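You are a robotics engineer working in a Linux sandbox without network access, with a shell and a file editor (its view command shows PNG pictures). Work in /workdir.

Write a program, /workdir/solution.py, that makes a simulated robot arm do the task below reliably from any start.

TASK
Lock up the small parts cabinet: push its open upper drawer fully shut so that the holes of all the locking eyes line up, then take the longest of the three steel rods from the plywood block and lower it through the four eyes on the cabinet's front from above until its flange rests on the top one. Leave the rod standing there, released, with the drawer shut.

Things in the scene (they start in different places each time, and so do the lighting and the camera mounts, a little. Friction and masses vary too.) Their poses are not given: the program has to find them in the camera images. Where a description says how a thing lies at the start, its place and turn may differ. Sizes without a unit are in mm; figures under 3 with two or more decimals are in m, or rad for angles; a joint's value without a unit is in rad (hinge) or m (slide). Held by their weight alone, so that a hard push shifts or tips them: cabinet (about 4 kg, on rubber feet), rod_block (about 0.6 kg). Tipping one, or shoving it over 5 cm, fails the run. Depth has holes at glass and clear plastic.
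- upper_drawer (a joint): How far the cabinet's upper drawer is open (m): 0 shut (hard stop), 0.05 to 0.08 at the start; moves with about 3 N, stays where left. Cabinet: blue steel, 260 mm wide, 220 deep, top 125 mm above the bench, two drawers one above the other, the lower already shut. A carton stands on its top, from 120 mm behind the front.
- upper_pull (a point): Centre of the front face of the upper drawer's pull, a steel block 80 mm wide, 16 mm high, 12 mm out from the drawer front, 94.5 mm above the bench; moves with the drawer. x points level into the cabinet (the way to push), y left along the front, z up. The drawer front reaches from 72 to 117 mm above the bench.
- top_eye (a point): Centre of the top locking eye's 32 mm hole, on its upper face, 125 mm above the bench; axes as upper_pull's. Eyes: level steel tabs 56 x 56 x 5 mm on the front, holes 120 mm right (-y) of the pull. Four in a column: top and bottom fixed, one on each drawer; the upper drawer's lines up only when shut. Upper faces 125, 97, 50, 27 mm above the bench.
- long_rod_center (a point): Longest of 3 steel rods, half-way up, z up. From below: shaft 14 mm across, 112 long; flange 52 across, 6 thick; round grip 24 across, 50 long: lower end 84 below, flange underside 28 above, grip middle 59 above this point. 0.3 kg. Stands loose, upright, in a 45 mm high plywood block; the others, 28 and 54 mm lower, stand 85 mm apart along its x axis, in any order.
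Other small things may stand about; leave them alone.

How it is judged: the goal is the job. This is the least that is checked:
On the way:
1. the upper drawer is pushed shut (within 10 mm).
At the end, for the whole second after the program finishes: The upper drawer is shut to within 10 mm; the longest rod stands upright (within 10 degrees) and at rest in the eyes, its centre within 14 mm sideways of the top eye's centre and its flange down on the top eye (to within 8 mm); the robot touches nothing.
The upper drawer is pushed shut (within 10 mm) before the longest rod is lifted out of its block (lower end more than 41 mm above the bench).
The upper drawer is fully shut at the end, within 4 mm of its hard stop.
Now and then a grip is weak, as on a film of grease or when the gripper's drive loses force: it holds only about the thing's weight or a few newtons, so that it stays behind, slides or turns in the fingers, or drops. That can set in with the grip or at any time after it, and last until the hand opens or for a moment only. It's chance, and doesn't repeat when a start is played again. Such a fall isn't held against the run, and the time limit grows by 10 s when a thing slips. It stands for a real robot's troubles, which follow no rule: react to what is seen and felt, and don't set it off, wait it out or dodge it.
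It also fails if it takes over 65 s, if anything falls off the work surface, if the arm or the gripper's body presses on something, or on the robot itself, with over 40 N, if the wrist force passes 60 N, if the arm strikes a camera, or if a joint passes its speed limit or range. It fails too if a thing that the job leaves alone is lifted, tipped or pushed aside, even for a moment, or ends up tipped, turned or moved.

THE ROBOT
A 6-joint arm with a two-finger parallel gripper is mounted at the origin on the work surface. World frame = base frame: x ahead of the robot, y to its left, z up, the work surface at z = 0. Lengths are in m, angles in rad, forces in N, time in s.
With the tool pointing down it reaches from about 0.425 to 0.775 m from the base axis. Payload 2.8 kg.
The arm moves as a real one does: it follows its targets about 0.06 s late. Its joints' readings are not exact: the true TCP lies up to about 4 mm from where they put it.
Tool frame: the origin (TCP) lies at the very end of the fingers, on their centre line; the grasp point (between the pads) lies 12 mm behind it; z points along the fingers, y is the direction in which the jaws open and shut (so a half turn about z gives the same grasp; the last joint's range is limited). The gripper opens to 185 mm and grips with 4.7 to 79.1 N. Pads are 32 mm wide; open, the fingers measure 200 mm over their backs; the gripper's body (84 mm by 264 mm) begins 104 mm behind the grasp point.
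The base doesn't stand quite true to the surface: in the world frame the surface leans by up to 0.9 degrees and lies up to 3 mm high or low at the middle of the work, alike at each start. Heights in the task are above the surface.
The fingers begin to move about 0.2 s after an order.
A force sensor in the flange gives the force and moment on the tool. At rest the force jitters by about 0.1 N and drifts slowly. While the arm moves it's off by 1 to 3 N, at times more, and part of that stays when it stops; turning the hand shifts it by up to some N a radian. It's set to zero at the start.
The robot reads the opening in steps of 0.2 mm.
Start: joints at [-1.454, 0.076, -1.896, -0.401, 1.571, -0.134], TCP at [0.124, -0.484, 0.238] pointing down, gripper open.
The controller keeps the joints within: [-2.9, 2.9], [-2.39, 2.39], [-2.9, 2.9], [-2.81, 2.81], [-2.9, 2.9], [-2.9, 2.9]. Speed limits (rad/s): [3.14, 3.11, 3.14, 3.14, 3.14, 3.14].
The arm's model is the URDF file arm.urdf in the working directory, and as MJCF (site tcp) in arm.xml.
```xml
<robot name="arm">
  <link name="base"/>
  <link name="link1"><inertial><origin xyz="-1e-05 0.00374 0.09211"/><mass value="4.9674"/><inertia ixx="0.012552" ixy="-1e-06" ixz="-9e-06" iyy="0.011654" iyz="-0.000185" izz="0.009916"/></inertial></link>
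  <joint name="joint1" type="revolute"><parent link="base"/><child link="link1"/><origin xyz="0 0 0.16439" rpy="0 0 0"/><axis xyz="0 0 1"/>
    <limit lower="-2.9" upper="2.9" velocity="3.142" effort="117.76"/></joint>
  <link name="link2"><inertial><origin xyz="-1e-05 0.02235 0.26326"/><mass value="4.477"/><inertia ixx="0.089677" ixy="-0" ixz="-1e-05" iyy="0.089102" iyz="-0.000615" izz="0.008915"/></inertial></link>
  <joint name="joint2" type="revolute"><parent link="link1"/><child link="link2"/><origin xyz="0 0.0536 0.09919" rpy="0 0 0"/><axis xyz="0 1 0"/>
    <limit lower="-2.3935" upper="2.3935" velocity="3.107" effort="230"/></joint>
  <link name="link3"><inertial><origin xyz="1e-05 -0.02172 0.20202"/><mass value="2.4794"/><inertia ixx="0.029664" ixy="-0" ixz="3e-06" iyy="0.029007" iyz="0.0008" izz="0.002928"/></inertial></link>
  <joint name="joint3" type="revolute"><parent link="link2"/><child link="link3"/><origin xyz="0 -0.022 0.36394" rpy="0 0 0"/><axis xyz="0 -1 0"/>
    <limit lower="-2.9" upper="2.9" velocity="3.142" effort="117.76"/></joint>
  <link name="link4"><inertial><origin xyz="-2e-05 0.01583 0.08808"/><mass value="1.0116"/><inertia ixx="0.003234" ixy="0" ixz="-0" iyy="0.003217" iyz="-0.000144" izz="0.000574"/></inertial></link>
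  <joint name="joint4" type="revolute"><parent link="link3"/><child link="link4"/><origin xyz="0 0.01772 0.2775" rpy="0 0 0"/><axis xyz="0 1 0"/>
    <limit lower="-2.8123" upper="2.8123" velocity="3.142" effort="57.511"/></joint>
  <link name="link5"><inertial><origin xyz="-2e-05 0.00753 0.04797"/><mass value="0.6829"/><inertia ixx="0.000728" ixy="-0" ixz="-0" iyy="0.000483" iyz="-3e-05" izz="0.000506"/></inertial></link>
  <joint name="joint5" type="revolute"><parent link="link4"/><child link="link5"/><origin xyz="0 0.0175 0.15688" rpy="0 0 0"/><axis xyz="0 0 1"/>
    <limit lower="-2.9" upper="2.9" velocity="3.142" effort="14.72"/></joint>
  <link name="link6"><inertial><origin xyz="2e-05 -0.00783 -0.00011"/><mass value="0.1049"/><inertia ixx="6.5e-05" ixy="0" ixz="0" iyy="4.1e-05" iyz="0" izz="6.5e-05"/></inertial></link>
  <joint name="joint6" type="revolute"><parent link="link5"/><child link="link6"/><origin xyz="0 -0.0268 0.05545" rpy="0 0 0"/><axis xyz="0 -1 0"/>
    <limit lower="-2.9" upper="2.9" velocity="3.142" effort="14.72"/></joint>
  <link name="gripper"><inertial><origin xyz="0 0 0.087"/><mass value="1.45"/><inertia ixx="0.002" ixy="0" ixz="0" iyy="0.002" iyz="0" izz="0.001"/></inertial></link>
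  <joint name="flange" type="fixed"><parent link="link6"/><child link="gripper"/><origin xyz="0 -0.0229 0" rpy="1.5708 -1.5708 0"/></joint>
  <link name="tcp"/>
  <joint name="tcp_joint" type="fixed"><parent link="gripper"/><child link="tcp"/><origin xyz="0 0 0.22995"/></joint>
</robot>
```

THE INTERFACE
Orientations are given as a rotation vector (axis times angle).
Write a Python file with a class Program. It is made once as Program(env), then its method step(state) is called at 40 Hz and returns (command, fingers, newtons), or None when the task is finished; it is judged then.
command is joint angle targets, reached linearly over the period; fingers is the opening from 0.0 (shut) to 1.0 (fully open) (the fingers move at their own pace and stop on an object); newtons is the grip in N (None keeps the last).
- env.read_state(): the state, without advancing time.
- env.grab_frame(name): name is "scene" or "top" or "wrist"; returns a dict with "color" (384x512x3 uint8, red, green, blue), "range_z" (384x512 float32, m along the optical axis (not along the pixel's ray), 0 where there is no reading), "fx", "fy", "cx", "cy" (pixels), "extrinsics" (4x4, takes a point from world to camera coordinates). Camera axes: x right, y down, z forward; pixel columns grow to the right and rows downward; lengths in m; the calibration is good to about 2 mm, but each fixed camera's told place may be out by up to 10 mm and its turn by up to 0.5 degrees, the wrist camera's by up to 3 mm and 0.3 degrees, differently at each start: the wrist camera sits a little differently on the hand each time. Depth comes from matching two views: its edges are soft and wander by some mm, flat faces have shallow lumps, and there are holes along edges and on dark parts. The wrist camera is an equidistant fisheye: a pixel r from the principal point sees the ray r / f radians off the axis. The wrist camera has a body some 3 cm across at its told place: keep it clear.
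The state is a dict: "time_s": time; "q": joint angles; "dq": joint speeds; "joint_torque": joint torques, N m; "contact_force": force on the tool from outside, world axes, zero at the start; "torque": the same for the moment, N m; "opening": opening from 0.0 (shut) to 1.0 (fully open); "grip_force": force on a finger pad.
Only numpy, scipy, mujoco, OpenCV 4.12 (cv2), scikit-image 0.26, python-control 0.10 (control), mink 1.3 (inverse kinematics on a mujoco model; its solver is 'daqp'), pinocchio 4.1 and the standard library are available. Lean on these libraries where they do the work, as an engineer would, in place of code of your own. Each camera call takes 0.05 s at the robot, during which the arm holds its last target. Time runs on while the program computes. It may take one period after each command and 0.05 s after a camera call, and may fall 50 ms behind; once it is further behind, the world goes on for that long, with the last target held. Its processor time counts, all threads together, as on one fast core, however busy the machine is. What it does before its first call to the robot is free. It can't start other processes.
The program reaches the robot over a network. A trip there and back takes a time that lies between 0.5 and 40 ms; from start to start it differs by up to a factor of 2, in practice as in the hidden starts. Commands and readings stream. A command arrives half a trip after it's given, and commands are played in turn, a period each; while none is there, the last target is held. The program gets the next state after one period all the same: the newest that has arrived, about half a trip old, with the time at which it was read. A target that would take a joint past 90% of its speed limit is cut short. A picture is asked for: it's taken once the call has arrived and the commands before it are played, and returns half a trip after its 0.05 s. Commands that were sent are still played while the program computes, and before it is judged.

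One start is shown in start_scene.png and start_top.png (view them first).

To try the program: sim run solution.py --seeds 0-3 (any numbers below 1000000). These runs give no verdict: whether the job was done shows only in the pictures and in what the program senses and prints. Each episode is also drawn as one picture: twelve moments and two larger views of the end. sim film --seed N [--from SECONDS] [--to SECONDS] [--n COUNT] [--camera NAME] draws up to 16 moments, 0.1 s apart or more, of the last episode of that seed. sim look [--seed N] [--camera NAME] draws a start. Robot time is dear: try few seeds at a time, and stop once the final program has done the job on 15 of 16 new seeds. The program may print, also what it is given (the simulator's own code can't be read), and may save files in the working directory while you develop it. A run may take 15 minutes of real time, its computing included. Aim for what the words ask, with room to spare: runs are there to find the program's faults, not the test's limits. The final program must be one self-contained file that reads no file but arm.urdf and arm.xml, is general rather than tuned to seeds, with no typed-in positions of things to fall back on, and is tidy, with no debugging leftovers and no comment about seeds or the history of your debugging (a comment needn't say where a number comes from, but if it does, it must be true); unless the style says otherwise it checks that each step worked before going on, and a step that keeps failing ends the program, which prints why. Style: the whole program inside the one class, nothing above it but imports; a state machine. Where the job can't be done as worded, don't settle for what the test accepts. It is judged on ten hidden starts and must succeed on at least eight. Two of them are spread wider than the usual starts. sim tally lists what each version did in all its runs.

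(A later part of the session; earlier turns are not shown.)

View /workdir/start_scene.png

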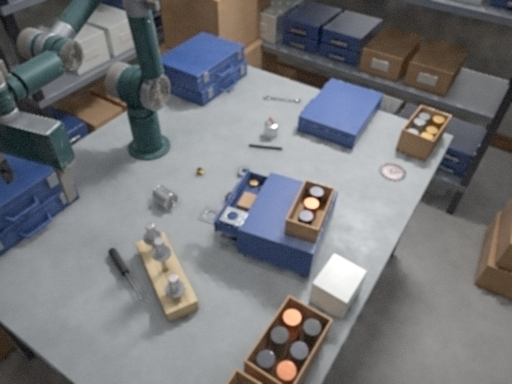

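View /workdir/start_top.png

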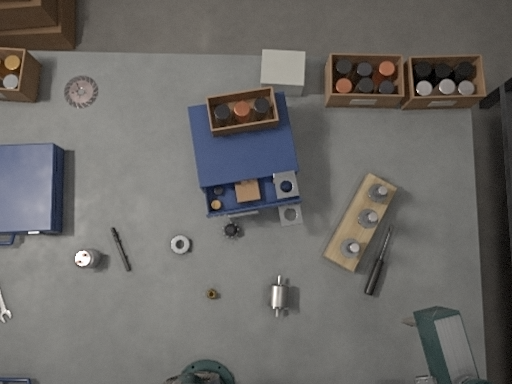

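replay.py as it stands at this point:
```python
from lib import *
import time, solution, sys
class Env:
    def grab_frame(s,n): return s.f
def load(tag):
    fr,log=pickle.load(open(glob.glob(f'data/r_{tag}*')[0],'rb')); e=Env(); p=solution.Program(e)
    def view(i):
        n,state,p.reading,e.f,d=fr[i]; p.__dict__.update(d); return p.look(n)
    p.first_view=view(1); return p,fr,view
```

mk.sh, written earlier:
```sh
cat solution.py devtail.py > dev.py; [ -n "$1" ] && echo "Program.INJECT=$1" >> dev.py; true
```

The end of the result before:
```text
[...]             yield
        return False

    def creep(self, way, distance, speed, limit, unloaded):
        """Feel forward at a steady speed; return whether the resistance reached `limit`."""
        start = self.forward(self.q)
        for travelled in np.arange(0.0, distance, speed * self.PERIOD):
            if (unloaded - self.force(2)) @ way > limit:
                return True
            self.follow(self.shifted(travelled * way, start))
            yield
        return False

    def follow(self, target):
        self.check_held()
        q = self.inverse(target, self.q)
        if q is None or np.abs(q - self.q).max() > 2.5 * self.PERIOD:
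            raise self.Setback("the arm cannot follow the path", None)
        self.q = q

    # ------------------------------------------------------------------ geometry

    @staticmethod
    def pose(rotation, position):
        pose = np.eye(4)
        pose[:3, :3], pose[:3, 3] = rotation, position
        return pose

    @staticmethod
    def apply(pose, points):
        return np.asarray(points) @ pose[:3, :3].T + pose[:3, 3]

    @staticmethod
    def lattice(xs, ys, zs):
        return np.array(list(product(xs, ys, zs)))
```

```bash
cd /workdir; cat > t10.py <<'E'
from replay import *
from itertools import product
from scipy.spatial.transform import Rotation as R
p=solution.Program(None); p.relief=np.zeros(p.MAP_SHAPE); bad=0;n=0
for ex,ey,yaw in product((.42,.46,.55,.66,.72),(-.1,0,.12,.28),(-35,0,35)):
    p.eye=p.pose(R.from_euler('z',yaw,degrees=True).as_matrix(),[ex,ey,.125]); msg=[]
    if p.reach_clear(p.cabinet_viewpoint()) is None: msg.append('view')
    st=p.apply(p.eye,[-.095,.12,0]); lean=p.lean_for(st); t=p.pointing_down(p.eye[:3,0],lean)
    for x in(-.1,0.005):
        T=p.pose(t,p.apply(p.eye,[x,.12,-.041])); q=p.inverse(T)
        if q is None or not p.arm_is_clear(q): msg.append(('push',round(np.hypot(*T[:2,3]),3),q))
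    for rx,ry in((.36,-.18),(.3,-.45),(.66,-.38),(.7,-.2),(.4,.4)):
        p.rod=(np.array([rx,ry,.118]),p.UP); p.q=p.inverse(p.viewpoint(p.rod[0],.25))
        g=p.q is not None and p.plan_grasp(p.grip_grasps(p.rod,(0,35,50,65,80)),p.plan_carry)
        if not g: msg.append(('rod',rx,ry,p.q is None))
        elif g[0][2,2]>-.99: msg.append(('tilt',rx,ry))
    n+=1
    if msg: print(ex,ey,yaw,msg)
print(n)
E
OMP_NUM_THREADS=1 OPENBLAS_NUM_THREADS=1 python t10.py
```

```text
0.42 -0.1 35 [('push', np.float64(0.276), array([-0.2655, -0.096 , -2.6881, -0.8593,  1.3795, -0.8608]))]
0.72 0.28 -35 [('push', np.float64(0.877), None), ('tilt', 0.36, -0.18), ('tilt', 0.3, -0.45), ('tilt', 0.66, -0.38), ('tilt', 0.7, -0.2), ('tilt', 0.4, 0.4)]
0.72 0.28 0 [('tilt', 0.36, -0.18), ('tilt', 0.3, -0.45), ('tilt', 0.66, -0.38), ('tilt', 0.7, -0.2), ('tilt', 0.4, 0.4)]
0.72 0.28 35 [('tilt', 0.36, -0.18), ('tilt', 0.3, -0.45), ('tilt', 0.66, -0.38), ('tilt', 0.7, -0.2), ('tilt', 0.4, 0.4)]
60
```

```bash
cd /workdir; sim run solution.py --seeds 100-107
```

```text
seed 100: ran (27.12 s, 0.47 s of it while the program computed)
  peaks (forces smoothed over 0.04 s; joint_speed as a share of its limit): {'wrist_N': 15.86, 'joint_speed': 0.54}
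  printed:
    The drawer is shut and the rod stands in the eyes.
seed 101: ran (26.17 s, 0.5 s of it while the program computed)
  peaks (forces smoothed over 0.04 s; joint_speed as a share of its limit): {'wrist_N': 19.09, 'joint_speed': 0.51}
  printed:
    The drawer is shut and the rod stands in the eyes.
seed 102: ran (26.32 s, 0.49 s of it while the program computed)
  peaks (forces smoothed over 0.04 s; joint_speed as a share of its limit): {'wrist_N': 17.69, 'joint_speed': 0.54}
  printed:
    The drawer is shut and the rod stands in the eyes.
seed 103: ran (26.38 s, 0.58 s of it while the program computed)
  peaks (forces smoothed over 0.04 s; joint_speed as a share of its limit): {'wrist_N': 22.71, 'joint_speed': 0.53}
  printed:
    The drawer is shut and the rod stands in the eyes.
seed 104: ran (27.88 s, 0.47 s of it while the program computed)
  peaks (forces smoothed over 0.04 s; joint_speed as a share of its limit): {'wrist_N': 16.62, 'joint_speed': 0.54}
  printed:
    The drawer is shut and the rod stands in the eyes.
seed 105: ran (27.35 s, 0.55 s of it while the program computed)
  peaks (forces smoothed over 0.04 s; joint_speed as a share of its limit): {'wrist_N': 17.24, 'joint_speed': 0.53}
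  printed:
    The drawer is shut and the rod stands in the eyes.
seed 106: ran (26.57 s, 0.5 s of it while the program computed)
  peaks (forces smoothed over 0.04 s; joint_speed as a share of its limit): {'wrist_N': 17.14, 'joint_speed': 0.53}
  printed:
    The drawer is shut and the rod stands in the eyes.
seed 107: ran (26.78 s, 0.54 s of it while the program computed)
  peaks (forces smoothed over 0.04 s; joint_speed as a share of its limit): {'wrist_N': 20.22, 'joint_speed': 0.53}
  printed:
    The drawer is shut and the rod stands in the eyes.
seed 100 drawn, picture: /workdir/pics/film_29_100.png
seed 101 drawn, picture: /workdir/pics/film_29_101.png
seed 102 drawn, picture: /workdir/pics/film_29_102.png
seed 103 drawn, picture: /workdir/pics/film_29_103.png
seed 104 drawn, picture: /workdir/pics/film_29_104.png
seed 105 drawn, picture: /workdir/pics/film_29_105.png
seed 106 drawn, picture: /workdir/pics/film_29_106.png
seed 107 drawn, picture: /workdir/pics/film_29_107.png
8 run
```

```bash
cd /workdir; sim run solution.py --seeds 108-115 | grep -v drawn; python -c "
import cv2,glob,numpy as np
for n,r in (('m.png',range(100,108)),('m2.png',range(108,116))):
    im=[cv2.resize(cv2.imread(glob.glob(f'pics/film_*_{s}.png')[0])[675:],None,fx=.8,fy=.8) for s in r]
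    cv2.imwrite(n,np.vstack([np.hstack(im[i:i+2]) for i in range(0,8,2)]))"
```

View /workdir/m.png

View /workdir/m2.png

```text
seed 108: ran (27.24 s, 0.55 s of it while the program computed)
  peaks (forces smoothed over 0.04 s; joint_speed as a share of its limit): {'wrist_N': 17.88, 'joint_speed': 0.53}
  printed:
    The drawer is shut and the rod stands in the eyes.
seed 109: ran (27.04 s, 0.53 s of it while the program computed)
  peaks (forces smoothed over 0.04 s; joint_speed as a share of its limit): {'wrist_N': 20.1, 'joint_speed': 0.53}
  printed:
    The drawer is shut and the rod stands in the eyes.
seed 110: ran (27.18 s, 0.55 s of it while the program computed)
  peaks (forces smoothed over 0.04 s; joint_speed as a share of its limit): {'wrist_N': 16.85, 'joint_speed': 0.54}
  printed:
    The drawer is shut and the rod stands in the eyes.
seed 111: ran (27.51 s, 0.55 s of it while the program computed)
  peaks (forces smoothed over 0.04 s; joint_speed as a share of its limit): {'wrist_N': 16.28, 'joint_speed': 0.54}
  printed:
    The drawer is shut and the rod stands in the eyes.
seed 112: ran (27.0 s, 0.48 s of it while the program computed)
  peaks (forces smoothed over 0.04 s; joint_speed as a share of its limit): {'wrist_N': 17.85, 'joint_speed': 0.54}
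  printed:
    The drawer is shut and the rod stands in the eyes.
seed 113: ran (26.06 s, 0.49 s of it while the program computed)
  peaks (forces smoothed over 0.04 s; joint_speed as a share of its limit): {'wrist_N': 18.2, 'joint_speed': 0.53}
  printed:
    The drawer is shut and the rod stands in the eyes.
seed 114: ran (33.13 s, 0.57 s of it while the program computed)
  peaks (forces smoothed over 0.04 s; joint_speed as a share of its limit): {'wrist_N': 19.85, 'joint_speed': 0.54}
  printed:
    lift_rod: the rod did not come up with the hand; going to pick_out_rod
    The drawer is shut and the rod stands in the eyes.
seed 115: ran (25.71 s, 0.53 s of it while the program computed)
  peaks (forces smoothed over 0.04 s; joint_speed as a share of its limit): {'wrist_N': 20.75, 'joint_speed': 0.54}
  printed:
    The drawer is shut and the rod stands in the eyes.
8 run
```

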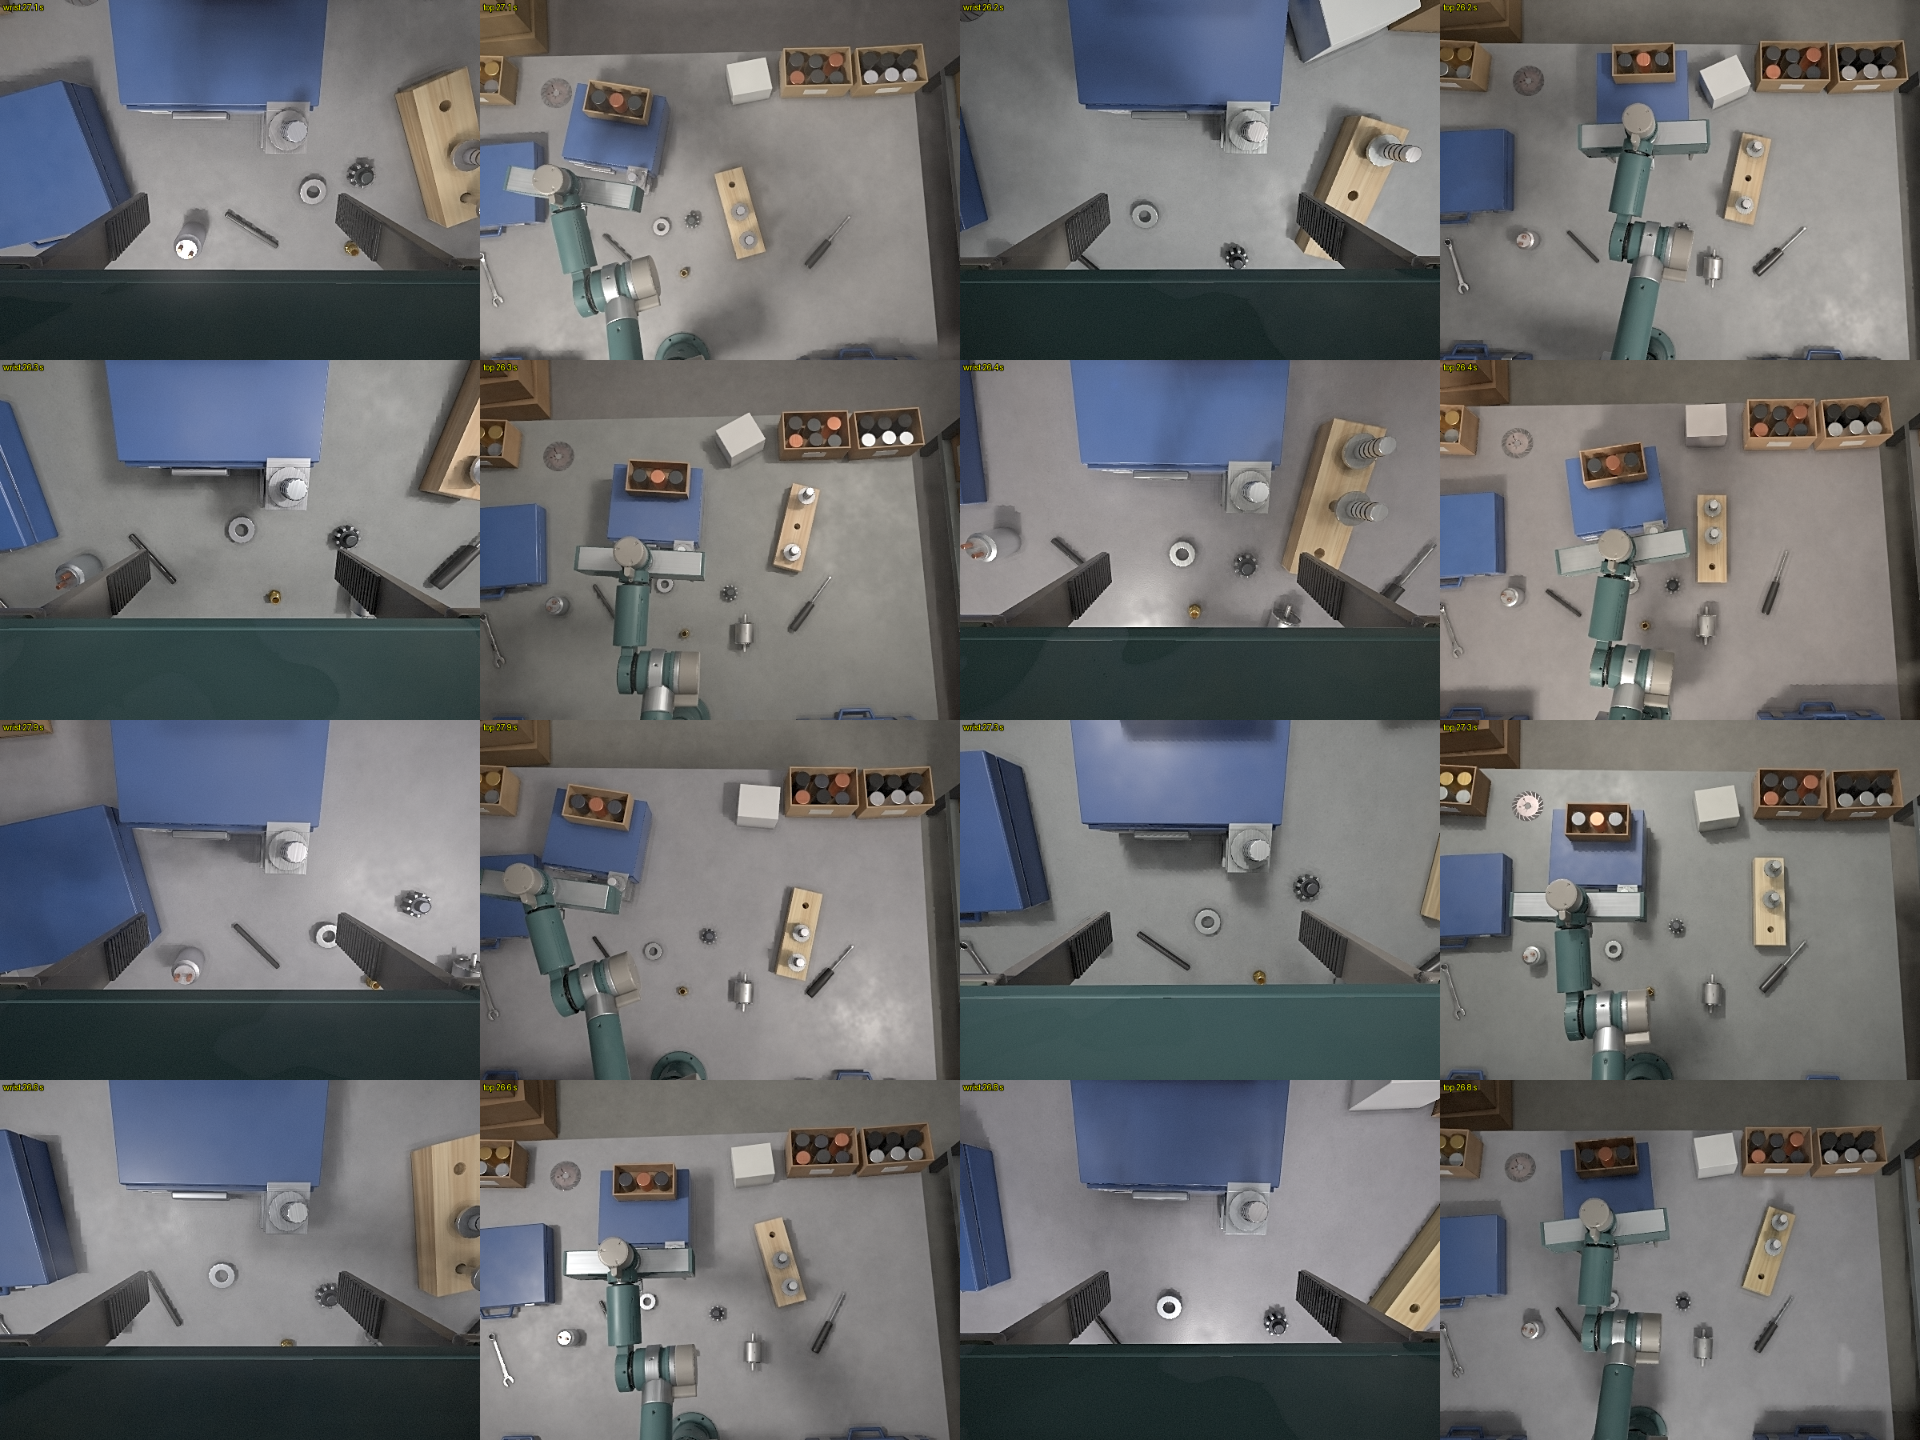

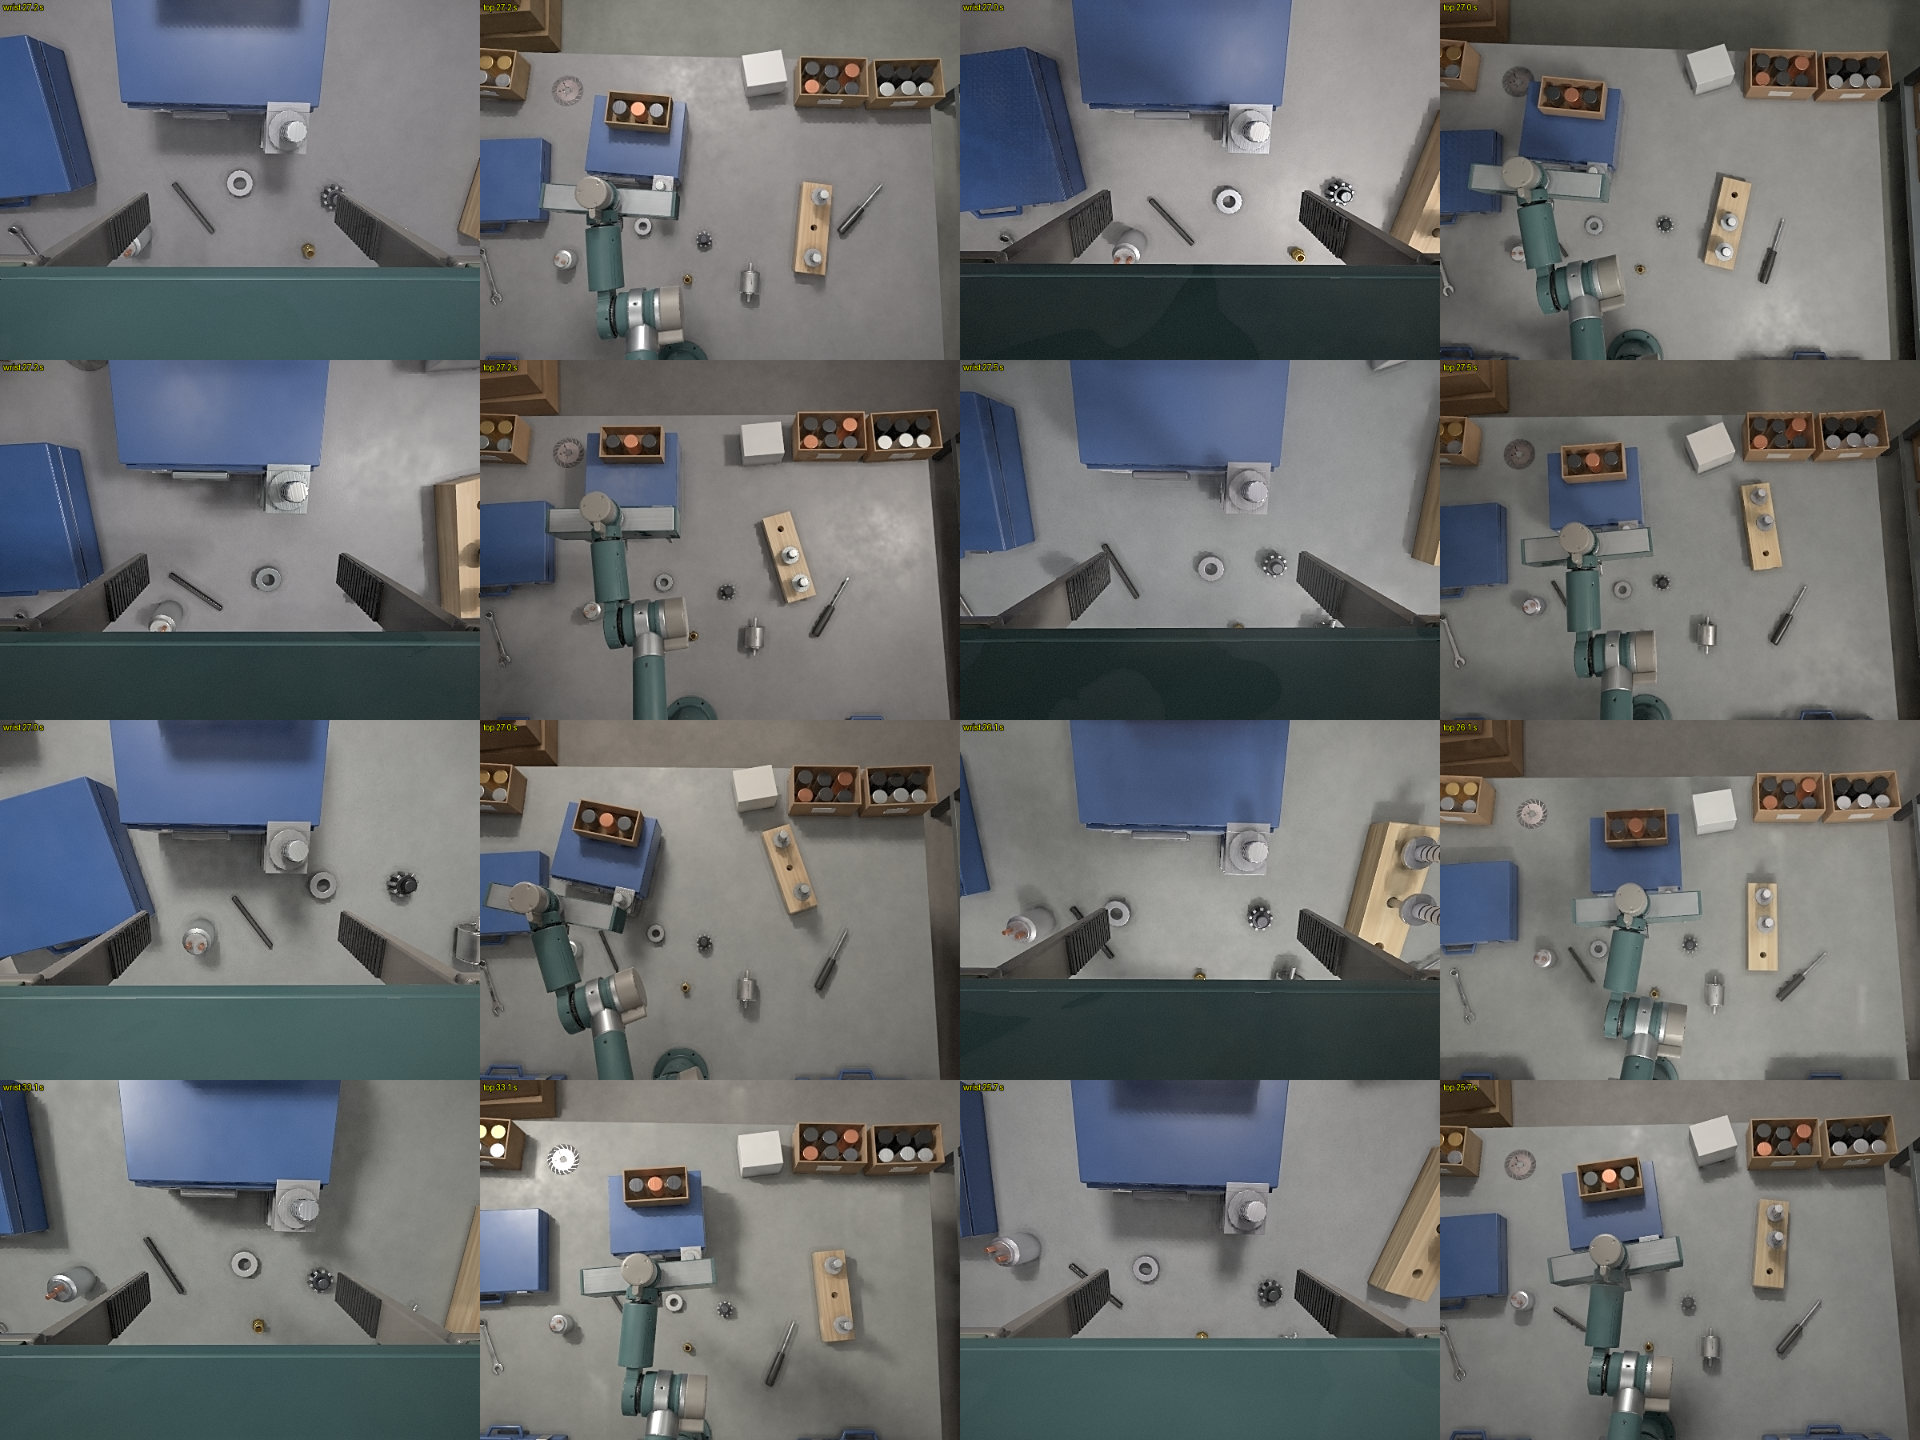

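```bash
cd /workdir; sim film --seed 114 --from 13.4 --to 17.5 --n 8 --camera wrist; sim tally; cat > t11.py <<'E'
from replay import *
for f in sorted(glob.glob('data/r_*'))[::2]:
    p,fr,view=load(f[7:-4]); v=view(4); P=p.scene_points(v); x,y,_=p.apply(np.linalg.inv(p.eye),P).T
    s=(x<-.04)&(y>-.02)&(y<.3)&(np.hypot(P[:,0],P[:,1])>.25); h=p.heights(v,P[s]); print(round(np.sort(h)[-10],3),end=' ')
E
python t11.py; grep -niE "seed|debug|pickle|open\(" solution.py; ls -t pics | head -1; cp pics/$(ls -t pics | head -1) m.png
```

View /workdir/m.png

```text
picture: /workdir/pics/part_0_114.png
version 1, probe.py: 4 runs, on seeds 1-4; peak wrist force 0 N, highest fall 0 mm, largest shift of a thing to be left alone 0 mm
version 2, probe.py: 2 runs, on seeds 1-2; peak wrist force 57 N, highest fall 0 mm, largest shift of a thing to be left alone 51 mm
version 3, dev.py: 1 runs, on seeds 1; peak wrist force 24 N, highest fall 0 mm, largest shift of a thing to be left alone 0 mm
version 4, dev.py: 3 runs, on seeds 2-4; peak wrist force 20 N, highest fall 257 mm, largest shift of a thing to be left alone 18 mm
version 5, dev.py: 1 runs, on seeds 4; peak wrist force 19 N, highest fall 136 mm, largest shift of a thing to be left alone 0 mm
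version 6, dev.py: 3 runs, on seeds 5-7; peak wrist force 20 N, highest fall 110 mm, largest shift of a thing to be left alone 2 mm
version 7, dev.py: 3 runs, on seeds 8-10; peak wrist force 18 N, highest fall 136 mm, largest shift of a thing to be left alone 2 mm
version 8, dev.py: 1 runs, on seeds 11; peak wrist force 17 N, highest fall 0 mm, largest shift of a thing to be left alone 1 mm
version 9, dev.py: 1 runs, on seeds 12; peak wrist force 18 N, highest fall 67 mm, largest shift of a thing to be left alone 1 mm
version 10, dev.py: 1 runs, on seeds 13; peak wrist force 15 N, highest fall 59 mm, largest shift of a thing to be left alone 1 mm
version 11, dev.py: 1 runs, on seeds 8; peak wrist force 18 N, highest fall 121 mm, largest shift of a thing to be left alone 12 mm
version 12, solution.py as it stands: 16 runs, on seeds 100-115; peak wrist force 23 N, highest fall 0 mm, largest shift of a thing to be left alone 2 mm
0.016 0.039 0.044 0.077 0.071 0.077 0.074 0.074 575:    def inverse(self, target, seed=None):
577:        if seed is None:
580:            seed = np.array([bearing, 0.3, -1.7, -0.4, np.pi / 2, np.clip(twist, -2.7, 2.7)])
581:        self.arm.update(seed)
part_0_114.png
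```

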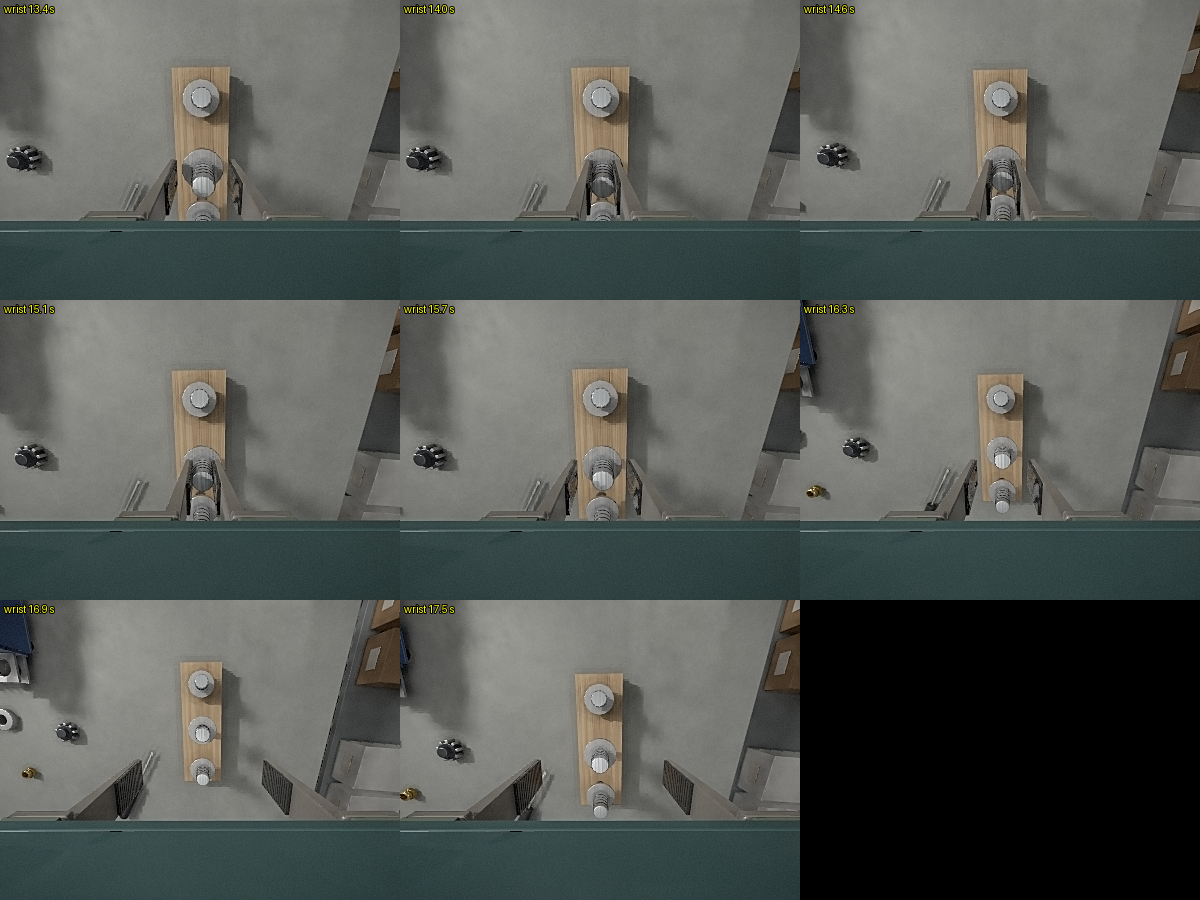

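```bash
cd /workdir; rm -rf t[0-9]*.py probe.py dev.py devtail.py mk.sh lib.py replay.py show.py m.png m2.png data __pycache__; ls; sim tally | tail -1
```

```text
arm.urdf
arm.xml
pics
solution.py
start_scene.png
start_top.png
version 12, solution.py as it stands: 16 runs, on seeds 100-115; peak wrist force 23 N, highest fall 0 mm, largest shift of a thing to be left alone 2 mm
```

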